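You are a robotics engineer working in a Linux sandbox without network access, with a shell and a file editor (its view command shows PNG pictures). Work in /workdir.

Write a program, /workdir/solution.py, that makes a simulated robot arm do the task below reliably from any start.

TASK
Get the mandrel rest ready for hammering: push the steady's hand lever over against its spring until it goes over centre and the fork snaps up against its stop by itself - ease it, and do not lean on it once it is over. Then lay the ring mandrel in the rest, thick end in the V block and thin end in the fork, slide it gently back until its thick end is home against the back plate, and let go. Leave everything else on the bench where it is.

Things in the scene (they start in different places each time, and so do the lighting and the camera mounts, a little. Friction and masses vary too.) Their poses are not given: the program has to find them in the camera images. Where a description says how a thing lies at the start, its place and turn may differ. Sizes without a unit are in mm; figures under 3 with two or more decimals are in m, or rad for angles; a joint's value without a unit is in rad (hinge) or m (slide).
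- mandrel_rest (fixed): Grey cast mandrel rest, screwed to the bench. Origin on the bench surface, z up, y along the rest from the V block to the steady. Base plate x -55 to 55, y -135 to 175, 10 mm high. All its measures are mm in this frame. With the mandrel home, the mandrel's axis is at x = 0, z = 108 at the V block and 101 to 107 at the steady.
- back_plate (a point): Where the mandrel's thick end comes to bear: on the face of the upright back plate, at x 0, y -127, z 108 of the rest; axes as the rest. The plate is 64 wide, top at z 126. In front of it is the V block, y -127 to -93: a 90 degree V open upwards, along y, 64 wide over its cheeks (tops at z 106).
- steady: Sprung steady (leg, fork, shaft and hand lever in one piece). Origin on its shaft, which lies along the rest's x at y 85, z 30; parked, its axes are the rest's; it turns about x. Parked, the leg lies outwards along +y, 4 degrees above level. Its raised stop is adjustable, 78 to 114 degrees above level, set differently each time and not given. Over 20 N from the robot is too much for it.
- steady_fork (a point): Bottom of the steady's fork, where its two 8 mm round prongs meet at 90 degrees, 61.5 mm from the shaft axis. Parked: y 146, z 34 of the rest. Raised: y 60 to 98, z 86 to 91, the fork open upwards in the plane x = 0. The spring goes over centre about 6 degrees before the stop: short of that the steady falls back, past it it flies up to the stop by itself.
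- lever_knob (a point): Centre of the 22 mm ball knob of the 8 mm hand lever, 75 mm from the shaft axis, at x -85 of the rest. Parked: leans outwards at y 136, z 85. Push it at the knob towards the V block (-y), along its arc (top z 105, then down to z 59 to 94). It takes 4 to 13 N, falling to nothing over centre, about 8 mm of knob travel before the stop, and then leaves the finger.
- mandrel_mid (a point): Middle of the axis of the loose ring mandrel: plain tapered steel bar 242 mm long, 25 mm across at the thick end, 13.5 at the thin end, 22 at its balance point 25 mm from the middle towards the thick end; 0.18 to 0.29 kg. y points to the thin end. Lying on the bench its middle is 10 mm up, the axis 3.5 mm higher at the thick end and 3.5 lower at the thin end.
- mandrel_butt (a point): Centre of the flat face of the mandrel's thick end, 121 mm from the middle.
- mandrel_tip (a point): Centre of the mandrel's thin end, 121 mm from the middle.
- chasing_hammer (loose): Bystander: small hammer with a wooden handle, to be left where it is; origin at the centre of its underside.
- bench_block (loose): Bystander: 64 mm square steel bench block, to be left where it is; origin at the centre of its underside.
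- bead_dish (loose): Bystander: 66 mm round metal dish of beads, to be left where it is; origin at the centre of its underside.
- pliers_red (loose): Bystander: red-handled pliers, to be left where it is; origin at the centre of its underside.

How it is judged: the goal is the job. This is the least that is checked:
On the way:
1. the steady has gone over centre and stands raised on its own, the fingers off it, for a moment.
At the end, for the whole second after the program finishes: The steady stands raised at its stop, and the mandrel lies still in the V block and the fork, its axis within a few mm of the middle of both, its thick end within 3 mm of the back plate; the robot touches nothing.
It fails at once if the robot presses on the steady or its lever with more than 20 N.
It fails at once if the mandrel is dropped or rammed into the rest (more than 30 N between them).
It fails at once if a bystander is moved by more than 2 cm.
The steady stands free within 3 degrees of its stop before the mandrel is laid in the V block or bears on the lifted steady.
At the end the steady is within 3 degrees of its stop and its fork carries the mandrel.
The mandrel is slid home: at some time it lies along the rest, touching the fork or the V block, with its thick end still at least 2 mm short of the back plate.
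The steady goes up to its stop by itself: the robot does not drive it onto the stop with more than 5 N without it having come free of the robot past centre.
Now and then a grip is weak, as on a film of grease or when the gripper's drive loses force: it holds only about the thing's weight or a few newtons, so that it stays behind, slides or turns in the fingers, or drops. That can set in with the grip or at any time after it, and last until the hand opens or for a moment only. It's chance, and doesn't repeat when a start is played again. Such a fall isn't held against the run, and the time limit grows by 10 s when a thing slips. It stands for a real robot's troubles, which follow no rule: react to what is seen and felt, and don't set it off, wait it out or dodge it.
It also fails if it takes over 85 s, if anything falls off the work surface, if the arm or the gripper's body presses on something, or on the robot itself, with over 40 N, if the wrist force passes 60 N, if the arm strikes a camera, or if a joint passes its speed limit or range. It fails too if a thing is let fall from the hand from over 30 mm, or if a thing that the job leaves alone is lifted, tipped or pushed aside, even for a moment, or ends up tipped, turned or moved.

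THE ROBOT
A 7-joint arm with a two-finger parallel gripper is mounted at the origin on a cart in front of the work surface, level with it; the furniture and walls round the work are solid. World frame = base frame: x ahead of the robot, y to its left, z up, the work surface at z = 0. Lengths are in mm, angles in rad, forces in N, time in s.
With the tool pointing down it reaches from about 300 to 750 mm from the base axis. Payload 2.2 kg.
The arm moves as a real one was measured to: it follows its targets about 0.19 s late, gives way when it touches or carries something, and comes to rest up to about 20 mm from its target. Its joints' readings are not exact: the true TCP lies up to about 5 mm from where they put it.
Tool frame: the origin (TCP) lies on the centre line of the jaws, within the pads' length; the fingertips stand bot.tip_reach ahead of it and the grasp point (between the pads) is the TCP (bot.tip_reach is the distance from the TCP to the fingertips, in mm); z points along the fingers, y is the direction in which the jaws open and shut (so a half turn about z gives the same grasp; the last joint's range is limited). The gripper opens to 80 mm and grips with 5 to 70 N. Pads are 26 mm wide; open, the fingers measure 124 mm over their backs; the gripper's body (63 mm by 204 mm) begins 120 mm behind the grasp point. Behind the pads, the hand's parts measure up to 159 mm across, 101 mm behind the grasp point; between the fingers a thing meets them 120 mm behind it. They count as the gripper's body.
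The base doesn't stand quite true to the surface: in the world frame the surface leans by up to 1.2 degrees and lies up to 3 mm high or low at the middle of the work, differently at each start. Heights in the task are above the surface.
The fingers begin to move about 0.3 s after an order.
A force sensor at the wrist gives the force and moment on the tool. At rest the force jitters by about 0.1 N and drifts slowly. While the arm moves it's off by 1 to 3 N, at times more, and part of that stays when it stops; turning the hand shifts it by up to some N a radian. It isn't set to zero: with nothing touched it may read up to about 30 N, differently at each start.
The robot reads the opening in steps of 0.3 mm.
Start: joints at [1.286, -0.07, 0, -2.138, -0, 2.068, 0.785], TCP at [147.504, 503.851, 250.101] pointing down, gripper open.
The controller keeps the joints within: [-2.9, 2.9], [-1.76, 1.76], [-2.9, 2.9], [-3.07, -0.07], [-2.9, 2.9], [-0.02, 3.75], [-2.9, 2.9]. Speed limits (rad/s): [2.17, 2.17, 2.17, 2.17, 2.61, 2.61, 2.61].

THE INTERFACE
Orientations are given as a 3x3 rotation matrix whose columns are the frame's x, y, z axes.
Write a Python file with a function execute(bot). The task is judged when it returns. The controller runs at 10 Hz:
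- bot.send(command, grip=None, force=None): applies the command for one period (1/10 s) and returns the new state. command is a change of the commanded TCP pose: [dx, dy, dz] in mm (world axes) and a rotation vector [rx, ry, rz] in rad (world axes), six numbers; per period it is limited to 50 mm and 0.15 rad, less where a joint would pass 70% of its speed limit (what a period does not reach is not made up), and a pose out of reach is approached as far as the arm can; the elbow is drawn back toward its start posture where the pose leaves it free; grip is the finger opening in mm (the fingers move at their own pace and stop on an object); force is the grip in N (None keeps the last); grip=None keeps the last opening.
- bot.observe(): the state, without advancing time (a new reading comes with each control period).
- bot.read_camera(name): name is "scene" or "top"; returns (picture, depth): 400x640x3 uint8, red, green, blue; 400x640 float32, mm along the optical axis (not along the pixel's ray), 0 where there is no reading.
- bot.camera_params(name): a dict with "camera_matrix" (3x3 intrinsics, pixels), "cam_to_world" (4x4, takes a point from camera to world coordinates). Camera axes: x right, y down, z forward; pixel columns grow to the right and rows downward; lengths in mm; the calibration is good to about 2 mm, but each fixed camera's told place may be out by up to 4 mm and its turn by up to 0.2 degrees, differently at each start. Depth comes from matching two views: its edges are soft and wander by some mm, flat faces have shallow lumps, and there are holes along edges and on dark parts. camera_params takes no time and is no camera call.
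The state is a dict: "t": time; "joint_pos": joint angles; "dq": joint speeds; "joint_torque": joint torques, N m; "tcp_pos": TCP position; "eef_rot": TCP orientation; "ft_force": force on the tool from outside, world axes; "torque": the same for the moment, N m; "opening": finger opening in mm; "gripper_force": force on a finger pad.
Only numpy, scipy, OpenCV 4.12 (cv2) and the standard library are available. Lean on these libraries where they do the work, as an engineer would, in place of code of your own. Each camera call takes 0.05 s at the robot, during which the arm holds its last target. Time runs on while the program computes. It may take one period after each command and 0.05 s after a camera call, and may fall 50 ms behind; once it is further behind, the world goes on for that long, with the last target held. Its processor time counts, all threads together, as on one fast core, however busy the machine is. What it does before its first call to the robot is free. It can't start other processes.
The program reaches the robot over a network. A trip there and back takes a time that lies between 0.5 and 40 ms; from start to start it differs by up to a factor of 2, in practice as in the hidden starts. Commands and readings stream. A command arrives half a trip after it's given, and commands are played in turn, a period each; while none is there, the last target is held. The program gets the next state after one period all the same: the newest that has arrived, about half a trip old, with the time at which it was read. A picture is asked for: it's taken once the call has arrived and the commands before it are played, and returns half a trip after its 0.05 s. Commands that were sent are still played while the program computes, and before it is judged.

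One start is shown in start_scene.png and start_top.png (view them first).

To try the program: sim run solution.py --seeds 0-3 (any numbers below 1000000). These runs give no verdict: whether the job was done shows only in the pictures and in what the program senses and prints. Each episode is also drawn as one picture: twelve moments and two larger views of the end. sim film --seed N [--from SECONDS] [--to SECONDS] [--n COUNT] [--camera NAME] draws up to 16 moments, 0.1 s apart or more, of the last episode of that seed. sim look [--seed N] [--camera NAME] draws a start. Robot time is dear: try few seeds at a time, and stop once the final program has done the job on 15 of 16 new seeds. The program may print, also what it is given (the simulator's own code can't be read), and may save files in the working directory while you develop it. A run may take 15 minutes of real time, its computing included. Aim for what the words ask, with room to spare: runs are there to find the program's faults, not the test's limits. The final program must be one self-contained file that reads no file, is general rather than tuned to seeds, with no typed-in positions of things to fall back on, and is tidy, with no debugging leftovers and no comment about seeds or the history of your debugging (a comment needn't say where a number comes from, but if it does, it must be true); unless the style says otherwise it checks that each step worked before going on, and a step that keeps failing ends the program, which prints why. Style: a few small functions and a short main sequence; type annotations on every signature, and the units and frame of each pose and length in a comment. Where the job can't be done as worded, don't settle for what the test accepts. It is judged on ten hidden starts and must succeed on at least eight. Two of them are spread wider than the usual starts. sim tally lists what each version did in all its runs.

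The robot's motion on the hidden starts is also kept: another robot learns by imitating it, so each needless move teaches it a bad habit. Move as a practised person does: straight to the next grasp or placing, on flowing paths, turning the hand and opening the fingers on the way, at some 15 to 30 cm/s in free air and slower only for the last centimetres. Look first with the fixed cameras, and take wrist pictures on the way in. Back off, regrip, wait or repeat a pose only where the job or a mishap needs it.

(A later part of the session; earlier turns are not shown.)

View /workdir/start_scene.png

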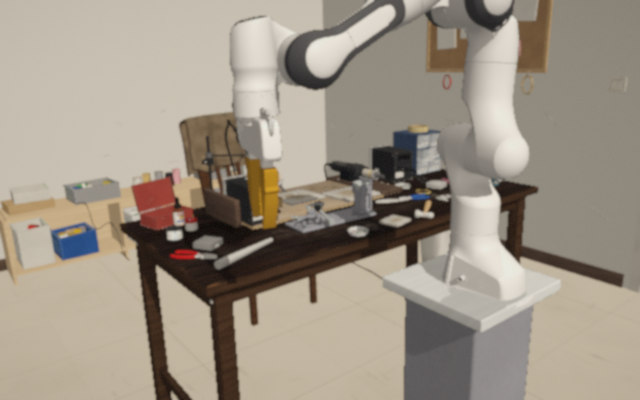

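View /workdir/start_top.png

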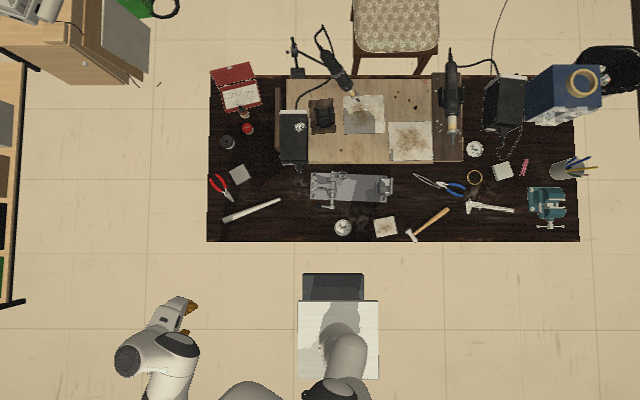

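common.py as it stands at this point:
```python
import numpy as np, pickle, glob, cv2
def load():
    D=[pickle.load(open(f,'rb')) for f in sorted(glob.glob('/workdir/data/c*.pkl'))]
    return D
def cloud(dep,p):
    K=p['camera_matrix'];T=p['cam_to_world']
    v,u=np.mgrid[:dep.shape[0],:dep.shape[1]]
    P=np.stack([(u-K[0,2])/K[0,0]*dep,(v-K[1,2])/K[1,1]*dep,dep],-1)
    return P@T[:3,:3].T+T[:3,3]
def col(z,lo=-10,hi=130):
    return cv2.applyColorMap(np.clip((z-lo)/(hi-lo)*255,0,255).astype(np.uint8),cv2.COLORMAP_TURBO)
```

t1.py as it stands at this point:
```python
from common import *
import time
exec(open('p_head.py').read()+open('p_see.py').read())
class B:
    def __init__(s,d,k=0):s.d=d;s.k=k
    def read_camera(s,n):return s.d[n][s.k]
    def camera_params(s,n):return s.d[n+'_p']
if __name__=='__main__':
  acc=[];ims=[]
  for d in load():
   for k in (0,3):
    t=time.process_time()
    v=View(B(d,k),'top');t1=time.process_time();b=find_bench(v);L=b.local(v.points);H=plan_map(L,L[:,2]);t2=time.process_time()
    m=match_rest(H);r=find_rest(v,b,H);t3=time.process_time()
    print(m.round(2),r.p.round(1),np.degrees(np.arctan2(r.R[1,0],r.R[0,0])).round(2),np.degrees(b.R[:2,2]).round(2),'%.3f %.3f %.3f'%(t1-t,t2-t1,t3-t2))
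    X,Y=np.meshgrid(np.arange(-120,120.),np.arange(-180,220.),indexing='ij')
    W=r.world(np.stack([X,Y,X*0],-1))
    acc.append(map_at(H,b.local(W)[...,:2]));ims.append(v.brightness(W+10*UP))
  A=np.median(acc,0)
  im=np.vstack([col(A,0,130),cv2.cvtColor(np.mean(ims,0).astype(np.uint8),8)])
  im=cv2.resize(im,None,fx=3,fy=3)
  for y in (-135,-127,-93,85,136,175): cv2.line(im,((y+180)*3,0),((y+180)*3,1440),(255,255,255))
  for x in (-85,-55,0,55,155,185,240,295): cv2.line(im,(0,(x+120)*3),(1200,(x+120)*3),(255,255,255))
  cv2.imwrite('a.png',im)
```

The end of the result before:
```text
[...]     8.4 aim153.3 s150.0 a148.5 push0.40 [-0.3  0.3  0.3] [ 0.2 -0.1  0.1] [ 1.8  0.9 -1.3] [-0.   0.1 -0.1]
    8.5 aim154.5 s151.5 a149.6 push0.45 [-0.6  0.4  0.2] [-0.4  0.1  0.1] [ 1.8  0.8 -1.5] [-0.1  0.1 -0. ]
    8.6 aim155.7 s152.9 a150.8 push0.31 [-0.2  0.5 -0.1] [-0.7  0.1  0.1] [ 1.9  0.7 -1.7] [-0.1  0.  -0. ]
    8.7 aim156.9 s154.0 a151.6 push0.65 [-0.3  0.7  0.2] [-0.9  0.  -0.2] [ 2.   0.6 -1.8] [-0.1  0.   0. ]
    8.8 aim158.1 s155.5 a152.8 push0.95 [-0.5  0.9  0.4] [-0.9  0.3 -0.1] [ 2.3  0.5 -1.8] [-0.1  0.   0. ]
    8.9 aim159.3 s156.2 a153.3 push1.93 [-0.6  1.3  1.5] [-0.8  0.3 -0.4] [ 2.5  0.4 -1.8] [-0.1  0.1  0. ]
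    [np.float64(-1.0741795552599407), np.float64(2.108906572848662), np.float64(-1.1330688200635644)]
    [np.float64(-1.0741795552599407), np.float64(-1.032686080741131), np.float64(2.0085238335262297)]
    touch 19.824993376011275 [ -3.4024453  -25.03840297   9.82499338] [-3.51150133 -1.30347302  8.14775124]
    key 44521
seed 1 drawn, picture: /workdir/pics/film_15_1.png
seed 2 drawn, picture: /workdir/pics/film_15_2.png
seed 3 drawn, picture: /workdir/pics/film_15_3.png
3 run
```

```bash
cd /workdir; cat > lg.py <<'E'
from common import *
import sys,os
np.set_printoptions(suppress=True,precision=1,linewidth=200,floatmode='fixed')
from t1 import *
k=sys.argv[1];t0=float(sys.argv[2]);t1=float(sys.argv[3])
d=pickle.load(open('data/r%s.pkl'%k,'rb'))
class PB:
    def __init__(s,d,i):s.d=d;s.i=i
    def read_camera(s,n):return s.d['pics'][s.i][1]
    def camera_params(s,n):return s.d['cp'][n]
v=View(PB(d,0),'top');b=find_bench(v);L=b.local(v.points);H=plan_map(L,L[:,2]);rest=find_rest(v,b,H)
f0=None
for s in d['log']:
    if t0<=s['t']<=t1:
        if f0 is None:f0=s['ft_force'];m0=s['torque']
        R=rest.R.T@s['eef_rot']
        print('%.1f'%s['t'],s['who'][:22],rest.local(s['tcp_pos']),(s['cmd']+[147.5,503.85,250.1]-s['tcp_pos'])@rest.R,np.degrees([R[0,2],R[1,2],np.arctan2(R[1,0],R[0,0])]),'F',(s['ft_force']-f0)@rest.R,'T',100*(s['torque']-m0)@rest.R,'%.1f %.1f'%(s['opening'],s['gripper_force']))
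E
python3 lg.py 49658 8.5 26; python3 lg.py 44521 10.5 14
cat > v4.py <<'E'
from common import *
import sys
rows=[]
for k in sys.argv[2:]:
    d=pickle.load(open('data/r%s.pkl'%k,'rb'))
    r=[]
    for i in eval(sys.argv[1]):
        n,(im,dep),s,_=d['pics'][i]
        z=col(cloud(dep,d['cp'][n])[...,2],0,220);z[dep==0]=0
        sl=np.s_[135:225,280:430] if n=='top' else np.s_[155:245,260:410]
        r.append(cv2.resize(np.vstack([im[sl][...,::-1],z[sl]]),None,fx=3,fy=3,interpolation=0))
    rows.append(np.hstack(r))
cv2.imwrite('a.png',np.vstack(rows))
E
python3 v4.py "[4,5,-2,-1]" 49658 45290 44521
```

View /workdir/a.png

```text
8.6 push_lever<execute [-86.2  35.5  85.7] [ 3.2 -1.7 -1.9] [ 0.2  0.0 90.0] F [0.0 0.0 0.0] T [0.0 0.0 0.0] 6.1 0.5
8.7 glide<execute [-86.3  35.5  85.2] [ 1.8 -0.7  3.3] [ 0.2  0.1 90.0] F [-1.6  0.6  2.6] T [18.0 46.5 -0.5] 6.1 1.8
8.8 glide<execute [-86.3  35.5  85.2] [ 1.9  2.0 12.1] [ 0.2  0.1 90.0] F [-1.4  0.4  2.9] T [13.2 44.5 -0.2] 6.1 1.8
8.8 glide<execute [-85.9  35.9  85.7] [ 1.4  6.3 26.3] [ 0.2  0.1 90.1] F [-0.8 -0.8 -0.6] T [-13.9  23.1  -1.5] 6.1 0.6
8.9 glide<execute [-84.1  37.2  88.6] [-0.6 11.7 43.9] [ 0.5  0.0 90.3] F [-0.0 -1.0 -2.7] T [-25.5  -4.9  -0.0] 11.4 0.0
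9.1 glide<execute [-82.8  41.5  97.7] [ 0.0 19.1 58.9] [ 0.6  0.1 90.8] F [ 0.7 -1.3 -3.0] T [-24.2  -1.5   0.0] 20.9 0.0
9.2 glide<execute [-80.8  48.7 115.2] [10.3 34.8 47.5] [ 0.6  0.4 91.6] F [-0.0 -1.4 -1.7] T [-26.7   3.8   0.5] 30.9 0.0
9.2 glide<execute [-75.3  60.0 136.7] [19.1 46.6 22.4] [ 1.0  0.4 93.0] F [ 0.3 -1.9  0.3] T [-35.6   7.8   1.1] 40.9 0.0
9.3 glide<execute [-66.1  78.0 151.8] [24.0 51.6  3.5] [ 1.6  0.2 94.8] F [-0.7 -1.9  0.6] T [-29.2   4.2   0.2] 47.0 0.0
9.4 glide<execute [-55.3 101.6 156.5] [27.5 51.2 -5.7] [ 2.0 -0.1 96.7] F [ 0.0  0.3 -0.5] T [-20.1  -2.2  -0.7] 47.8 0.0
9.6 glide<execute [-45.4 127.2 155.0] [32.2 48.8 -9.2] [ 1.9 -0.2 98.6] F [ 0.8  0.6 -0.3] T [-15.0   2.2   0.6] 48.0 0.0
9.7 glide<execute [-34.5 152.0 150.7] [ 36.1  47.1 -10.1] [  1.6  -0.1 100.5] F [ 0.5 -0.4 -0.9] T [-15.5   1.1  -1.1] 48.0 0.0
9.8 glide<execute [-21.8 175.6 145.3] [ 38.4  46.4 -10.1] [  1.3   0.0 102.3] F [ 0.5  0.5 -0.4] T [-15.5  -0.6   1.0] 48.0 0.0
9.8 glide<execute [ -7.6 198.7 139.7] [39.2 45.9 -9.8] [  1.1   0.3 104.1] F [ 0.8 -0.0 -0.6] T [-19.7  -5.3   0.8] 48.0 0.0
9.9 glide<execute [  7.5 222.1 134.2] [ 37.6  42.7 -10.9] [  1.0   0.7 105.8] F [ 1.1  0.5 -1.8] T [-19.9  -6.0   1.4] 48.0 0.0
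10.1 glide<execute [ 22.5 244.7 128.3] [ 30.7  31.9 -21.0] [  1.0   0.9 107.5] F [2.8 1.1 0.0] T [-13.3 -11.8  -1.1] 48.0 0.0
10.2 glide<execute [ 34.5 263.8 119.7] [ 20.4  14.7 -31.5] [  0.8   1.0 108.8] F [2.0 1.7 0.8] T [ -5.1 -20.2  -1.1] 48.0 0.0
10.2 glide<execute [ 40.6 275.7 105.8] [ 14.9   3.0 -33.7] [  0.1   0.9 109.5] F [2.1 2.1 0.1] T [ -5.0 -15.8   0.2] 48.0 0.0
10.3 glide<execute [ 43.6 280.4  87.8] [ 12.6  -1.7 -29.0] [ -0.4   0.9 109.7] F [ 2.0  1.1 -0.9] T [-12.1 -15.8  -0.0] 48.0 0.0
10.4 glide<execute [ 44.8 280.6  69.5] [ 12.0  -2.0 -21.2] [ -0.7   0.9 109.7] F [ 1.5  1.3 -0.7] T [-16.8 -14.0  -1.1] 48.0 0.0
10.6 glide<execute [ 45.5 279.1  54.0] [ 11.7  -0.6 -13.1] [ -1.0   0.9 109.7] F [ 1.2  0.3 -2.3] T [-20.4 -14.3  -0.8] 48.0 0.0
10.7 glide<execute [ 46.2 277.8  42.6] [12.8  0.4 -5.8] [ -1.0   0.8 109.6] F [ 1.4  0.8 -2.3] T [-21.2 -14.4  -0.8] 48.0 0.0
10.8 execute<execute [ 47.5 277.2  35.3] [13.5  1.1 -1.0] [ -1.0   0.7 109.6] F [ 1.3  1.0 -2.3] T [-20.5 -13.5   0.5] 48.0 0.0
10.8 execute<execute [ 49.4 277.4  31.4] [13.1  1.2  0.4] [ -0.7   0.5 109.5] F [ 1.1  1.5 -1.4] T [-19.3 -13.8  -1.3] 48.0 0.0
10.9 execute<execute [ 51.5 277.9  29.5] [12.0  0.9 -0.2] [ -0.5   0.3 109.4] F [ 1.4  1.3 -1.1] T [-18.2 -13.3   0.6] 48.0 0.0
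11.1 execute<execute [ 53.3 278.6  28.1] [10.6  0.3 -1.3] [ -0.2   0.2 109.3] F [ 1.1  1.2 -0.8] T [-16.1 -11.3  -0.8] 48.0 0.1
11.2 execute<execute [ 53.7 278.8  27.5] [ 9.9 -0.1 -3.2] [ -0.1  -0.0 109.2] F [-1.9  0.3  3.8] T [-36.5  91.5   2.3] 48.0 2.6
11.2 execute<execute [ 53.7 278.8  27.4] [10.0 -0.1  5.9] [ -0.1  -0.1 109.2] F [-2.3  0.5  4.9] T [-27.3  94.8   1.5] 48.0 3.1
11.4 execute<execute [ 54.2 278.9  27.7] [ 9.4 -0.2  5.1] [ -0.1  -0.2 109.2] F [-0.7  0.8  1.2] T [-20.3  48.6  -0.2] 48.0 1.4
11.5 execute<execute [ 55.0 278.9  28.1] [ 8.4 -0.3  4.0] [  0.0  -0.2 109.2] F [ 1.4  0.8 -1.2] T [-15.0 -11.0  -0.9] 45.1 0.0
11.6 execute<execute [ 55.7 278.5  28.3] [7.5 0.1 3.9] [  0.2  -0.3 109.2] F [ 1.0  1.1 -1.6] T [-15.6 -11.0  -1.1] 36.4 0.0
11.7 execute<execute [ 55.9 278.0  28.3] [7.0 0.5 4.0] [  0.2  -0.3 109.2] F [ 1.1  0.8 -1.4] T [-15.0 -12.1   1.2] 26.4 0.0
11.8 execute<execute [ 56.0 277.8  28.3] [6.6 0.8 4.2] [  0.2  -0.4 109.2] F [ 1.3  1.3 -2.5] T [ -3.7 -16.7  -6.1] 18.7 49.9
11.9 execute<execute [ 55.9 277.8  28.2] [6.3 0.8 4.3] [  0.2  -0.4 109.2] F [ 0.8  1.2 -1.0] T [-5.7 -4.6 -2.9] 18.7 49.9
12.0 execute<execute [ 55.9 277.8  28.2] [6.0 0.8 4.5] [  0.2  -0.5 109.2] F [ 0.8  1.1 -0.3] T [-5.9 -0.6 -4.2] 18.7 49.9
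12.1 glide<execute [ 55.9 277.8  28.2] [5.1 0.9 7.9] [  0.2  -0.5 109.3] F [0.6 1.1 0.3] T [-2.0  5.1 -4.8] 18.7 49.9
12.2 glide<execute [ 56.0 277.8  28.2] [ 4.3  1.0 17.1] [  0.2  -0.5 109.3] F [0.0 1.1 0.1] T [-7.0 24.9 -3.8] 18.7 49.9
12.3 glide<execute [ 56.2 277.7  28.4] [ 3.8  1.1 32.0] [  0.3  -0.5 109.3] F [ 0.9  0.9 -4.3] T [-11.9  -6.1  -0.4] 18.7 49.9
12.4 glide<execute [ 57.9 277.5  31.0] [ 1.9  1.3 50.7] [  0.5  -0.5 109.2] F [ 0.7  0.9 -4.6] T [-11.7  -8.6   0.3] 18.7 49.9
12.5 glide<execute [ 60.5 277.2  40.4] [-0.9  1.7 65.8] [  0.8  -0.5 109.1] F [ 0.5  1.4 -4.4] T [-13.3  -6.9   1.4] 18.7 49.9
12.6 glide<execute [ 62.6 276.9  58.6] [-3.5  2.1 63.1] [  0.8  -0.4 107.4] F [ 1.5  1.0 -4.6] T [-10.8  -6.9   4.4] 18.7 49.9
12.7 glide<execute [ 64.6 276.4  82.3] [-6.2  2.5 53.3] [  1.0  -0.4 103.0] F [ 0.2 -0.4 -2.2] T [-13.8 -11.2   1.8] 18.7 49.9
12.8 glide<execute [ 65.0 276.4 104.5] [-7.4  2.3 44.8] [ 1.3 -0.3 97.0] F [ 1.3 -0.2 -2.7] T [-13.0  -8.3   1.3] 18.7 49.9
12.9 glide<execute [ 63.7 276.5 122.3] [-7.2  0.3 40.2] [ 1.4 -0.2 90.4] F [ 1.0 -0.5 -2.2] T [-11.4  -3.3   2.9] 18.7 49.9
13.0 glide<execute [ 61.9 276.1 136.1] [-7.1 -5.1 36.5] [ 1.4 -0.2 83.5] F [-1.0 -1.1 -3.3] T [-9.0  1.7  0.8] 18.7 49.9
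13.1 glide<execute [ 60.4 273.8 147.5] [ -7.9 -13.3  30.3] [ 1.3 -0.2 76.5] F [-0.7 -0.0 -3.0] T [-3.6  2.6  0.5] 18.7 49.9
13.2 glide<execute [ 59.2 268.0 156.6] [ -9.4 -19.7  23.2] [ 1.3 -0.1 69.5] F [-0.7 -1.7 -2.7] T [-0.3  6.7  0.6] 18.7 49.9
13.3 glide<execute [ 59.0 257.9 163.1] [-11.9 -21.9  17.6] [ 1.3 -0.1 62.3] F [-1.1 -1.2 -3.4] T [-5.9  4.7 -0.9] 18.7 49.9
13.4 glide<execute [ 58.9 245.6 166.7] [-14.7 -21.8  14.7] [ 1.3 -0.2 55.2] F [-2.9 -3.0 -3.7] T [-10.2   1.6   0.1] 18.7 49.9
13.5 glide<execute [ 57.6 232.9 167.6] [-16.2 -21.3  14.3] [ 1.3 -0.3 48.0] F [-3.3 -3.0 -4.1] T [-11.2   2.3  -2.0] 18.7 49.9
13.6 glide<execute [ 54.8 220.5 167.4] [-16.3 -21.0  15.1] [ 1.1 -0.3 40.9] F [-4.6 -3.1 -4.0] T [-8.4  4.4 -1.7] 18.7 49.9
13.7 glide<execute [ 51.4 208.1 167.2] [-15.9 -20.7  15.8] [ 0.9 -0.3 33.7] F [-5.3 -3.0 -4.5] T [-7.3  5.6 -0.8] 18.7 49.9
13.8 glide<execute [ 48.1 195.7 167.5] [-15.4 -20.4  16.1] [ 0.8 -0.4 26.6] F [-5.0 -3.9 -4.8] T [-6.5  6.5 -3.6] 18.7 49.9
13.9 glide<execute [ 44.8 183.2 168.2] [-14.8 -20.0  16.0] [ 0.7 -0.4 19.4] F [-6.6 -2.6 -3.6] T [-4.0  7.4 -3.1] 18.7 49.9
14.0 glide<execute [ 41.6 170.7 169.0] [-14.3 -19.6  15.6] [ 0.7 -0.4 12.3] F [-7.1 -2.9 -4.4] T [-3.6  7.0 -4.6] 18.7 49.9
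14.1 glide<execute [ 38.4 158.4 169.9] [-13.8 -19.3  15.3] [ 0.7 -0.4  5.1] F [-7.4 -2.0 -4.0] T [-3.4  7.3 -2.8] 18.7 49.9
14.2 glide<execute [ 35.4 146.2 170.5] [-13.3 -19.2  15.1] [ 0.7 -0.4 -2.0] F [-8.7 -1.9 -3.2] T [-1.8  7.4 -5.4] 18.7 49.9
14.3 glide<execute [ 32.4 134.1 171.1] [-12.8 -19.1  15.0] [ 0.6 -0.4 -9.2] F [-8.9 -0.6 -3.6] T [ 1.1  6.5 -5.0] 18.7 49.9
14.4 glide<execute [ 29.7 122.0 171.6] [-12.5 -19.0  15.0] [  0.6  -0.4 -16.3] F [-9.7 -0.4 -4.4] T [ 1.0  5.0 -5.2] 18.7 49.9
14.5 glide<execute [ 27.0 109.9 171.9] [-12.3 -19.0  15.0] [  0.6  -0.4 -23.5] F [-10.2   1.1  -3.9] T [ 4.4  3.8 -7.8] 18.7 49.9
14.6 glide<execute [ 24.5  97.8 172.3] [-12.2 -19.0  15.1] [  0.6  -0.4 -30.6] F [-10.0   1.4  -3.8] T [ 3.9  5.1 -6.6] 18.7 49.9
14.7 glide<execute [ 22.1  85.7 172.6] [-12.2 -18.9  15.2] [  0.6  -0.4 -37.8] F [-10.5   1.6  -3.7] T [ 5.0  4.0 -6.9] 18.7 49.9
14.8 glide<execute [ 19.8  73.6 172.9] [-12.2 -18.9  15.4] [  0.6  -0.4 -44.9] F [-10.3   2.2  -3.9] T [ 5.8 -0.3 -7.1] 18.7 49.9
14.9 glide<execute [ 16.9  61.6 172.9] [-11.7 -19.0  15.8] [  0.6  -0.5 -52.1] F [-10.3   3.3  -3.7] T [ 7.5 -1.0 -9.6] 18.7 49.9
15.0 glide<execute [ 13.5  49.7 172.8] [-10.6 -19.3  16.3] [  0.5  -0.5 -59.2] F [-10.7   3.2  -3.6] T [ 7.8 -1.6 -6.9] 18.7 49.9
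15.1 glide<execute [  9.7  38.0 172.7] [ -9.2 -20.2  16.6] [  0.3  -0.4 -66.3] F [-10.6   4.7  -4.0] T [ 8.5 -4.2 -7.8] 18.7 49.9
15.2 glide<execute [  5.7  26.2 172.6] [ -7.5 -21.5  16.0] [  0.2  -0.4 -73.4] F [-10.5   5.3  -4.6] T [  9.3  -5.1 -10.5] 18.7 49.9
15.3 glide<execute [  1.5  14.3 172.6] [ -4.9 -19.3  12.9] [  0.1  -0.4 -80.1] F [-9.5  6.3 -4.7] T [  7.4  -5.3 -11.2] 18.7 49.9
15.4 glide<execute [ -2.5   2.9 172.6] [ -1.6 -13.5   8.2] [  0.1  -0.4 -85.1] F [-9.3  5.3 -2.9] T [  1.5  -5.4 -12.0] 18.7 49.9
15.5 glide<execute [ -5.9  -6.4 172.5] [ 2.8 -7.4  5.5] [  0.1  -0.4 -87.9] F [-9.7  6.5 -3.2] T [ -1.0  -3.6 -10.7] 18.7 49.9
15.6 glide<execute [ -8.7 -12.6 171.1] [ 7.3 -2.6  5.5] [ -0.1  -0.4 -89.4] F [-9.8  6.0 -3.6] T [ -3.3  -6.8 -10.4] 18.7 49.9
15.8 settle<execute [-10.3 -17.3 166.3] [12.2  1.4  8.9] [ -0.5  -0.2 -90.7] F [-9.5  6.3 -4.0] T [  1.0  -6.5 -10.7] 18.7 49.9
15.9 settle<execute [ -8.9 -17.0 165.3] [14.5  1.1  8.9] [ -0.5  -0.1 -90.8] F [-9.2  6.4 -3.6] T [ 2.2 -7.4 -7.8] 18.7 49.9
16.0 settle<execute [ -6.3 -16.5 164.7] [15.0  0.3  8.3] [ -0.4   0.0 -90.9] F [-9.5  6.5 -3.8] T [ 4.8 -9.6 -9.9] 18.7 49.9
16.1 settle<execute [ -3.3 -16.2 164.1] [14.2 -0.6  8.1] [ -0.4   0.0 -90.8] F [-9.4  6.5 -3.8] T [  5.1 -10.9  -8.3] 18.7 49.9
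16.2 settle<execute [ -0.6 -16.2 163.2] [12.7 -1.2  8.3] [ -0.3   0.1 -90.8] F [-9.1  7.1 -3.6] T [  4.6 -10.5  -9.1] 18.7 49.9
16.3 settle<execute [  1.3 -16.5 162.2] [11.0 -1.5  8.9] [ -0.4   0.1 -90.8] F [-9.1  6.5 -3.6] T [  3.8 -12.2  -8.6] 18.7 49.9
16.4 settle<execute [  2.3 -16.9 161.3] [ 9.5 -1.6  9.8] [ -0.4   0.1 -90.8] F [-9.1  6.6 -3.6] T [  3.3 -14.0  -8.7] 18.7 49.9
16.5 settle<execute [  2.6 -17.2 160.8] [ 8.4 -1.7 10.7] [ -0.4   0.1 -90.8] F [-9.2  6.7 -3.6] T [  2.3 -13.4  -8.7] 18.7 49.9
16.8 execute<execute [  2.2 -18.0 160.6] [ 8.1 -1.1  5.9] [ -0.4   0.2 -90.9] F [-9.4  6.6 -3.4] T [ 0.7 -9.7 -8.8] 18.7 49.9
16.9 execute<execute [  2.3 -18.1 160.4] [ 7.5 -1.0  1.1] [ -0.4   0.3 -90.9] F [-9.3  6.7 -3.5] T [  3.7  -5.6 -10.3] 18.7 49.9
17.0 execute<execute [  3.2 -18.4 158.8] [ 6.0 -0.8 -2.3] [ -0.3   0.2 -90.9] F [-9.5  6.4 -2.8] T [  2.6  -7.9 -10.4] 18.7 49.9
17.1 execute<execute [  4.3 -18.8 155.3] [ 4.1 -0.2 -3.8] [ -0.2   0.2 -90.9] F [-9.3  6.7 -3.5] T [  4.5 -11.4 -10.6] 18.7 49.9
17.2 execute<execute [  4.6 -19.1 150.1] [ 2.7  0.3 -1.1] [ -0.1   0.1 -90.7] F [-8.7  6.9 -3.4] T [  3.6 -11.3  -9.5] 18.7 49.9
17.3 execute<execute [  4.1 -19.0 144.6] [2.1 0.5 1.8] [ -0.2   0.1 -90.5] F [-9.3  6.1 -4.1] T [  3.0 -10.0  -7.1] 18.7 49.9
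17.4 execute<execute [  3.2 -18.8 140.4] [2.0 0.6 3.5] [ -0.2   0.1 -90.3] F [-9.0  6.3 -4.4] T [ 3.8 -8.7 -7.6] 18.7 49.9
17.5 execute<execute [  2.3 -18.6 137.6] [2.1 0.5 3.8] [ -0.1   0.1 -90.2] F [-8.8  6.5 -3.6] T [ 3.9 -9.2 -8.0] 18.7 49.9
17.6 execute<execute [  1.4 -18.3 135.5] [2.4 0.3 3.4] [ -0.1   0.1 -90.1] F [-9.3  6.7 -3.7] T [ 5.4 -7.8 -8.2] 18.7 49.9
17.7 execute<execute [  0.6 -17.9 133.5] [2.8 0.1 2.9] [  0.0   0.1 -90.0] F [-9.3  6.6 -3.6] T [ 4.8 -8.0 -8.1] 18.7 49.9
17.8 execute<execute [ -0.0 -17.6 131.4] [ 3.3 -0.3  2.5] [  0.1   0.1 -90.0] F [-9.4  6.8 -3.5] T [ 4.9 -7.6 -8.1] 18.7 49.9
17.9 execute<execute [ -0.1 -17.4 129.4] [ 3.4 -0.6  1.9] [  0.2   0.1 -89.9] F [-8.6  6.6 -2.3] T [ -4.4 -13.4  -5.7] 18.7 49.9
18.0 execute<execute [  0.8 -17.4 128.4] [ 2.5 -0.7  0.5] [  0.4   0.1 -89.9] F [-8.7  6.7 -2.2] T [ -7.4 -17.6  -7.2] 18.7 49.9
18.1 execute<execute [  1.4 -17.4 127.1] [ 1.7 -0.9 -0.8] [  0.5   0.1 -89.9] F [-8.6  6.8 -1.5] T [ -7.2 -19.6  -5.6] 18.7 49.9
18.2 execute<execute [  2.3 -17.4 126.0] [ 1.0 -0.9 -0.4] [  0.6   0.0 -89.8] F [-8.6  6.5 -0.5] T [ -9.4 -26.1  -4.3] 18.7 49.9
18.3 execute<execute [  3.0 -17.4 125.2] [ 0.5 -0.9  0.0] [  0.7   0.0 -89.8] F [-8.3  6.4 -0.2] T [ -9.4 -28.8  -4.6] 18.7 49.9
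18.4 execute<execute [  3.4 -17.4 124.9] [ 0.5 -0.9  0.1] [  0.8   0.0 -89.8] F [-8.4  6.3 -0.0] T [-13.6 -29.8  -4.5] 18.7 49.9
18.5 execute<execute [  3.5 -17.4 124.8] [ 0.7 -0.9  0.0] [  0.8   0.0 -89.8] F [-8.6  6.2  0.3] T [-20.1 -27.8  -4.5] 18.7 49.9
18.6 execute<execute [  3.5 -17.4 124.8] [ 0.9 -0.9  0.0] [  0.8   0.1 -89.8] F [-8.6  6.1  0.6] T [-24.0 -29.2  -5.1] 18.7 49.9
18.7 execute<execute [  3.5 -17.4 124.7] [ 1.1 -0.9  0.1] [  0.8   0.1 -89.9] F [-8.4  5.9  0.4] T [-27.6 -33.4  -3.7] 18.7 49.9
18.8 execute<execute [  3.5 -17.3 124.7] [ 1.3 -0.9  0.1] [  0.8   0.1 -89.9] F [-8.2  5.8  0.5] T [-34.4 -35.1  -3.3] 18.7 49.9
18.9 execute<execute [  3.5 -17.3 124.7] [ 1.7 -0.9  0.2] [  0.8   0.2 -89.9] F [-8.3  5.4  0.9] T [-38.3 -35.8  -2.4] 18.7 49.9
19.0 execute<execute [  3.5 -17.3 124.7] [ 2.0 -2.5  0.4] [  0.9   0.2 -89.9] F [-8.0  5.2  0.3] T [-45.8 -41.9  -1.5] 18.7 49.9
19.1 execute<execute [  3.5 -17.3 124.7] [ 2.5 -3.9  0.4] [  0.9   0.2 -89.9] F [-8.2  5.7  0.4] T [-30.5 -37.4  -2.7] 18.7 49.9
19.2 execute<execute [  3.6 -17.4 124.6] [ 2.8 -5.4  0.4] [  0.9   0.2 -89.9] F [-8.6  6.3  0.5] T [-11.7 -31.3  -4.0] 18.7 49.9
19.3 execute<execute [  3.8 -17.5 124.4] [ 2.7 -6.8  0.7] [  0.9   0.2 -89.9] F [-8.3  6.8  0.2] T [  2.5 -32.1  -3.7] 18.7 49.9
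19.4 execute<execute [  4.2 -17.7 124.1] [ 2.7 -8.1  0.9] [  0.9   0.3 -89.9] F [-8.9  7.6  0.9] T [27.4 -8.3  5.1] 18.7 50.0
19.5 execute<execute [  4.3 -17.8 124.0] [ 2.6 -9.5  1.2] [  0.9   0.3 -89.9] F [-10.4   8.6   2.5] T [59.1 32.6  3.6] 18.7 50.0
19.6 execute<execute [  4.4 -17.8 124.0] [  2.1 -11.0   2.0] [  0.9   0.3 -89.9] F [-10.5   9.3   2.3] T [78.0 38.5  5.6] 18.7 50.0
19.7 execute<execute [  4.4 -17.9 124.1] [  1.5 -12.4   2.7] [  0.9   0.3 -89.9] F [-10.4   9.8   1.9] T [92.5 33.0  4.5] 18.7 50.0
19.8 execute<execute [  4.3 -17.9 124.1] [  1.0 -13.9   3.3] [  0.9   0.3 -89.9] F [-9.9 10.1  0.8] T [100.5  14.9   3.0] 18.7 50.0
19.9 execute<execute [  4.3 -18.2 124.1] [  0.7 -15.0   3.5] [  0.8   0.3 -89.9] F [-9.6 10.0  0.4] T [99.7  6.4  3.6] 18.7 50.0
20.0 execute<execute [  4.4 -19.5 124.1] [  0.5 -15.3   3.4] [  0.8   0.3 -89.9] F [-9.3 10.3  0.5] T [96.4 -0.9  4.5] 18.7 50.0
20.1 execute<execute [  4.4 -21.3 124.2] [  0.5 -15.0   3.5] [  0.8   0.2 -90.0] F [-9.8 10.2  0.4] T [96.8 -5.1  6.7] 18.7 50.0
20.2 execute<execute [  4.4 -22.9 124.2] [  0.1 -14.9   3.4] [  0.7   0.2 -90.0] F [-9.2 10.4  0.5] T [97.0 -4.4  7.2] 18.7 50.0
20.3 execute<execute [  4.4 -24.4 124.2] [  0.1 -14.8   3.4] [  0.6   0.1 -90.0] F [-8.9 10.3  0.1] T [99.2 -8.0  5.2] 18.7 50.0
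20.4 execute<execute [  4.5 -26.0 124.2] [  0.2 -14.8   3.3] [  0.6   0.1 -90.0] F [-9.1 10.2  0.3] T [97.0 -8.8  6.3] 18.7 50.0
20.5 execute<execute [  4.5 -27.4 124.2] [  0.2 -14.8   3.3] [  0.5   0.1 -90.1] F [-9.0 10.0  0.2] T [100.9  -8.1   4.9] 18.7 50.0
20.6 execute<execute [  4.5 -28.9 124.2] [  0.2 -14.9   3.2] [  0.5   0.1 -90.1] F [-9.1 10.0  0.6] T [100.5  -6.2   4.5] 18.7 50.0
20.7 execute<execute [  4.5 -30.2 124.2] [  0.2 -15.0   3.3] [  0.4   0.1 -90.1] F [-9.3 10.1  0.8] T [101.8  -6.3   4.4] 18.7 50.0
20.8 execute<execute [  4.5 -31.6 124.3] [  0.1 -15.1   3.4] [  0.3   0.1 -90.1] F [-9.4 10.1  0.7] T [102.1  -7.0   3.1] 18.7 50.0
20.9 execute<execute [  4.5 -33.2 124.3] [  0.0 -15.1   3.5] [  0.3   0.1 -90.1] F [-9.3 10.0  0.2] T [100.2  -8.2   2.5] 18.7 50.0
21.0 execute<execute [  4.5 -34.9 124.3] [ -0.1 -14.9   3.4] [  0.3   0.0 -90.1] F [-9.1 10.1  0.5] T [97.0 -9.0  1.4] 18.7 50.0
21.1 execute<execute [  4.5 -36.5 124.3] [ -0.1 -14.7   3.4] [  0.2   0.0 -90.1] F [-9.2 10.0  0.6] T [ 98.3 -10.6   1.6] 18.7 50.0
21.2 execute<execute [  4.6 -38.1 124.3] [ -0.1 -14.7   3.5] [  0.2   0.0 -90.1] F [-8.9 10.1  0.2] T [100.0 -10.3   1.8] 18.7 50.0
21.3 execute<execute [  4.5 -39.6 124.4] [ -0.0 -14.7   3.4] [  0.2   0.0 -90.1] F [-8.9 10.5  0.2] T [ 98.4 -10.7   0.6] 18.7 50.0
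21.4 execute<execute [  4.6 -41.0 124.4] [  0.1 -14.8   3.3] [  0.2   0.0 -90.1] F [-9.1 10.2  0.6] T [100.7  -7.6   1.0] 18.7 50.0
21.5 execute<execute [  4.6 -42.4 124.4] [  0.1 -14.9   3.3] [  0.1   0.0 -90.1] F [-9.3 10.4  0.7] T [102.8  -6.8  -0.2] 18.7 50.0
21.6 execute<execute [  4.6 -43.8 124.4] [ -0.0 -15.0   3.4] [  0.1   0.0 -90.1] F [-9.1 10.2  0.7] T [102.4  -6.9  -0.9] 18.7 50.0
21.7 execute<execute [  4.6 -44.0 124.4] [ -0.0 -16.3   3.6] [  0.0   0.1 -90.1] F [-9.2 11.7  1.0] T [142.9  -9.8  -2.1] 18.7 50.0
21.8 execute<execute [  4.6 -44.1 124.4] [ -0.1 -17.7   3.8] [ -0.0   0.1 -90.1] F [-9.1 12.1  0.8] T [153.2  -9.3  -3.2] 18.7 50.0
21.9 execute<execute [  4.6 -44.1 124.5] [ -0.1 -19.2   3.9] [ -0.1   0.2 -90.0] F [-9.1 12.7  0.9] T [170.1 -11.5  -5.0] 18.7 50.0
22.0 execute<execute [  4.6 -44.2 124.4] [ -0.1 -20.6   4.2] [ -0.2   0.2 -90.0] F [-9.2 13.4  0.6] T [189.1 -12.7  -6.7] 18.7 50.0
22.1 execute<execute [  4.6 -44.2 124.5] [ -0.1 -22.0   4.2] [ -0.2   0.3 -90.0] F [-8.9 13.9  0.7] T [207.4 -13.0  -6.5] 18.7 50.0
22.2 execute<execute [  4.6 -44.3 124.5] [  0.0 -23.5   4.4] [ -0.3   0.3 -90.0] F [-9.0 14.6  0.7] T [223.7 -14.8  -8.6] 18.7 50.0
22.3 execute<execute [  4.5 -44.4 124.5] [  0.1 -24.9   4.5] [ -0.3   0.4 -89.9] F [-8.9 15.1  0.7] T [241.1 -14.4 -10.8] 18.7 50.0
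22.4 execute<execute [  4.5 -44.4 124.5] [  0.1 -23.4   4.5] [ -0.3   0.4 -89.9] F [-9.2 15.7  0.9] T [254.8 -13.8 -11.0] 18.7 50.0
22.5 execute<execute [  4.6 -44.4 124.5] [  0.1 -21.9   4.5] [ -0.4   0.4 -89.9] F [-9.4 15.0  0.9] T [233.3  -7.3  -9.1] 18.7 50.0
22.6 execute<execute [  4.6 -44.3 124.4] [  0.1 -20.4   4.5] [ -0.3   0.4 -89.9] F [-9.5 14.5  0.9] T [217.0  -2.4  -9.1] 18.7 50.0
22.7 execute<execute [  4.1 -46.2 124.4] [  0.5 -17.1   4.6] [ -0.4   0.3 -89.9] F [-8.6  6.9 -0.8] T [ 13.6 -20.3  -8.3] 24.3 0.0
22.8 execute<execute [  2.3 -53.1 124.3] [ 2.3 -8.7  4.7] [ -0.5  -0.0 -90.1] F [-9.2  6.3 -0.6] T [ 1.9 -8.7 -8.7] 33.5 0.0
22.9 execute<execute [  0.9 -57.4 123.9] [ 3.8 -2.9  5.0] [ -0.6  -0.1 -90.4] F [-8.9  6.1 -1.0] T [ 0.6 -8.2 -8.7] 43.6 0.0
23.0 glide<execute [  0.5 -58.1 123.6] [ 4.3 -3.6  8.1] [ -0.6  -0.1 -90.4] F [-9.0  7.0 -1.1] T [  6.9 -10.3 -10.2] 47.5 0.0
23.1 glide<execute [  0.9 -57.9 123.9] [ 4.2 -4.6 15.6] [ -0.6  -0.1 -90.4] F [-9.2  7.3 -1.2] T [11.0 -9.4 -8.1] 48.0 0.0
23.2 glide<execute [  2.6 -58.7 125.5] [ 2.5 -4.0 27.2] [ -0.4  -0.2 -90.3] F [-9.2  6.6 -1.7] T [11.6 -4.2 -9.3] 48.0 0.0
23.3 glide<execute [  5.7 -60.1 129.7] [-0.7 -2.7 36.3] [ -0.1  -0.3 -90.2] F [-9.2  6.8 -2.2] T [ 5.7 -9.6 -8.6] 48.0 0.0
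23.4 glide<execute [  8.1 -61.1 138.1] [-3.3 -1.7 39.0] [ -0.1  -0.3 -90.2] F [-9.4  6.3 -1.9] T [  7.0 -11.3  -7.4] 48.0 0.0
23.5 glide<execute [  9.6 -61.7 150.3] [-5.2 -1.0 35.9] [  0.0  -0.3 -90.1] F [-8.8  6.3 -1.4] T [  8.5 -10.7  -9.0] 48.0 0.0
23.6 glide<execute [ 10.2 -61.9 163.2] [-6.3 -0.7 29.6] [  0.1  -0.3 -90.1] F [-9.6  6.8 -1.1] T [  8.4 -10.2  -8.1] 48.0 0.0
23.7 glide<execute [  9.8 -61.9 174.2] [-8.1 -0.2 23.7] [  0.2  -0.3 -90.1] F [-9.6  6.5 -0.5] T [ 9.4 -9.2 -9.5] 48.0 0.0
23.8 glide<execute [  8.7 -61.7 182.1] [-9.0  0.1 18.5] [  0.3  -0.3 -90.1] F [-9.0  6.5 -0.8] T [ 8.7 -8.7 -8.7] 48.0 0.0
10.6 glide<execute [-105.9  331.5  120.1] [ 11.2  18.4 -31.2] [ -0.2   0.3 122.0] F [0.0 0.0 0.0] T [0.0 0.0 0.0] 48.0 0.0
10.7 glide<execute [-105.8  344.5  107.5] [ 11.9   5.8 -34.6] [ -0.0   0.2 123.0] F [-0.1 -0.4 -0.7] T [-0.9 -0.8 -2.1] 48.0 0.0
10.8 glide<execute [-105.6  349.2   90.3] [ 12.4   1.4 -30.8] [ -0.1   0.1 123.3] F [ 0.0 -0.6 -1.8] T [-5.8 -2.3 -0.9] 48.0 0.0
10.9 glide<execute [-105.1  349.1   72.4] [ 12.5   1.6 -23.5] [ -0.3   0.1 123.4] F [ 0.7 -1.1 -1.6] T [-12.5  -2.8  -3.5] 48.0 0.0
11.0 glide<execute [-104.0  347.6   57.0] [ 12.1   3.3 -15.5] [ -0.5   0.1 123.3] F [-0.0 -1.8 -1.6] T [-19.0  -2.7  -2.2] 48.0 0.0
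11.1 glide<execute [-102.8  346.6   45.2] [13.3  5.2 -8.6] [ -0.6   0.1 123.3] F [-0.1 -1.5 -1.1] T [-18.0  -4.3  -2.5] 48.0 0.0
11.2 execute<execute [-101.2  346.9   37.2] [14.3  6.4 -3.2] [ -0.6   0.1 123.2] F [-0.0 -1.8 -1.9] T [-17.3  -3.8  -1.8] 48.0 0.0
11.3 execute<execute [-98.8 348.3  32.6] [14.0  6.4 -1.2] [ -0.5   0.1 123.1] F [ 0.0 -1.8 -1.8] T [-17.2  -4.3  -1.7] 48.0 0.0
11.4 execute<execute [-96.3 350.1  30.2] [12.8  5.5 -1.3] [ -0.3   0.1 123.0] F [ 0.1 -1.6 -1.0] T [-15.7  -6.8  -0.4] 48.0 0.0
11.5 execute<execute [-93.9 351.9  28.5] [11.1  4.2 -2.1] [ -0.1   0.1 122.8] F [-0.1 -1.8 -1.3] T [-13.2  -5.2  -3.4] 48.0 0.0
11.6 execute<execute [-92.4 353.2  26.6] [ 9.4  2.8 -2.7] [ -0.0   0.0 122.8] F [ 0.2 -1.6 -1.1] T [-14.0  -3.2  -1.1] 48.0 0.0
11.7 execute<execute [-91.6 353.7  24.2] [ 8.1  1.8 -2.8] [  0.1   0.0 122.7] F [ 0.4 -1.9 -1.1] T [-14.1  -4.0  -1.4] 48.0 0.0
11.8 execute<execute [-91.6 353.5  21.6] [ 7.2  1.3 -2.6] [  0.1  -0.0 122.7] F [ 0.3 -1.8 -1.3] T [-14.9  -2.5  -1.1] 48.0 0.0
11.9 execute<execute [-91.4 353.4  19.8] [ 6.3  0.8 -3.4] [  0.1  -0.0 122.7] F [-3.2 -2.4  6.7] T [-27.4 100.0  -0.2] 48.0 4.1
12.0 execute<execute [-91.4 353.4  19.8] [6.3 0.8 5.4] [  0.2  -0.1 122.7] F [-2.8 -1.9  6.9] T [-18.1  91.6  -0.7] 48.0 4.2
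12.1 execute<execute [-91.2 353.5  20.1] [5.8 0.5 4.7] [  0.2  -0.2 122.8] F [-2.7 -2.2  3.4] T [-25.3  84.4  -0.9] 48.0 2.4
12.2 execute<execute [-91.0 353.6  20.2] [5.3 0.2 3.9] [  0.3  -0.2 122.8] F [ 0.0 -0.9  1.3] T [ 18.0 -12.1  -1.3] 45.9 1.4
12.3 execute<execute [-90.1 353.3  20.5] [4.1 0.3 3.7] [  0.4  -0.2 122.8] F [ 0.3 -1.6 -1.2] T [-7.3 -8.1 -2.4] 37.2 0.2
12.4 execute<execute [-89.8 352.3  20.5] [3.4 1.2 3.9] [  0.4  -0.3 122.7] F [ 0.6 -1.6 -0.6] T [ -7.7 -10.8  -2.0] 27.5 0.2
12.5 execute<execute [-89.2 352.1  20.6] [2.3 1.3 3.9] [  0.5  -0.3 122.7] F [ 0.5 -1.6  0.1] T [-16.1 -11.9   2.7] 18.2 50.0
12.6 execute<execute [-89.2 352.1  20.6] [1.8 1.2 4.1] [  0.5  -0.3 122.7] F [ 0.1 -1.3  1.2] T [-6.0  6.7 -0.1] 18.2 49.8
12.7 execute<execute [-89.2 352.1  20.6] [1.3 1.1 4.2] [  0.5  -0.4 122.7] F [-0.2 -1.3  2.3] T [-2.9  9.9 -3.7] 18.2 49.8
12.8 glide<execute [-89.2 352.1  20.6] [-0.0  1.0  7.6] [  0.5  -0.4 122.8] F [-0.4 -1.3  2.6] T [-3.1 18.4 -3.8] 18.2 49.8
12.9 glide<execute [-89.2 352.1  20.6] [-1.3  0.8 16.7] [  0.5  -0.4 122.8] F [ 0.2 -1.3  0.2] T [-6.5  2.0 -2.4] 18.2 49.8
13.0 glide<execute [-89.0 352.2  20.9] [-1.7  0.7 31.4] [  0.5  -0.3 122.6] F [ 0.1 -1.7 -4.0] T [-15.8   2.6  -0.4] 18.2 49.8
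13.1 glide<execute [-88.4 352.5  23.3] [-2.7  0.4 50.0] [  0.6  -0.2 122.3] F [ 0.1 -2.0 -4.9] T [-13.0  -4.5  -1.7] 18.2 49.8
13.2 glide<execute [-88.3 352.2  32.6] [-3.2  0.6 67.9] [  0.5  -0.2 121.9] F [-0.4 -1.9 -5.4] T [-15.9  -1.5  -2.9] 18.2 49.8
13.3 glide<execute [-87.7 352.1  50.9] [-4.1  0.7 70.3] [  0.3  -0.3 121.4] F [-0.8 -2.7 -4.5] T [-17.2   0.2  -0.9] 18.2 49.8
13.4 glide<execute [-86.2 352.1  76.2] [-5.9  0.4 60.4] [  0.4  -0.2 118.8] F [-0.0 -2.3 -3.2] T [-13.0  -4.2   2.3] 18.2 49.8
13.5 glide<execute [-85.1 351.6 101.9] [-7.1 -0.7 49.8] [  0.7  -0.3 113.7] F [ 0.7 -2.3 -4.1] T [-13.3  -6.5  -1.1] 18.2 49.8
13.6 glide<execute [-85.9 351.1 123.0] [-5.4 -5.9 40.9] [  1.1  -0.5 107.5] F [ 0.4 -2.3 -3.6] T [-7.9 -0.3 -1.6] 18.2 49.8
13.7 glide<execute [-87.3 349.0 138.9] [ -1.6 -15.2  30.8] [  1.2  -0.7 100.8] F [-0.2 -1.4 -2.9] T [ 0.2  8.4 -1.4] 18.2 49.8
13.8 glide<execute [-87.4 343.3 149.9] [  1.5 -22.8  21.7] [ 1.3 -0.8 93.9] F [ 0.9 -1.9 -2.8] T [ 0.3 11.8 -0.3] 18.2 49.8
13.9 glide<execute [-85.6 333.5 156.3] [  2.9 -26.5  16.1] [ 1.3 -0.9 86.9] F [ 1.4 -1.3 -3.1] T [-4.1  7.8 -2.9] 18.2 49.8
```

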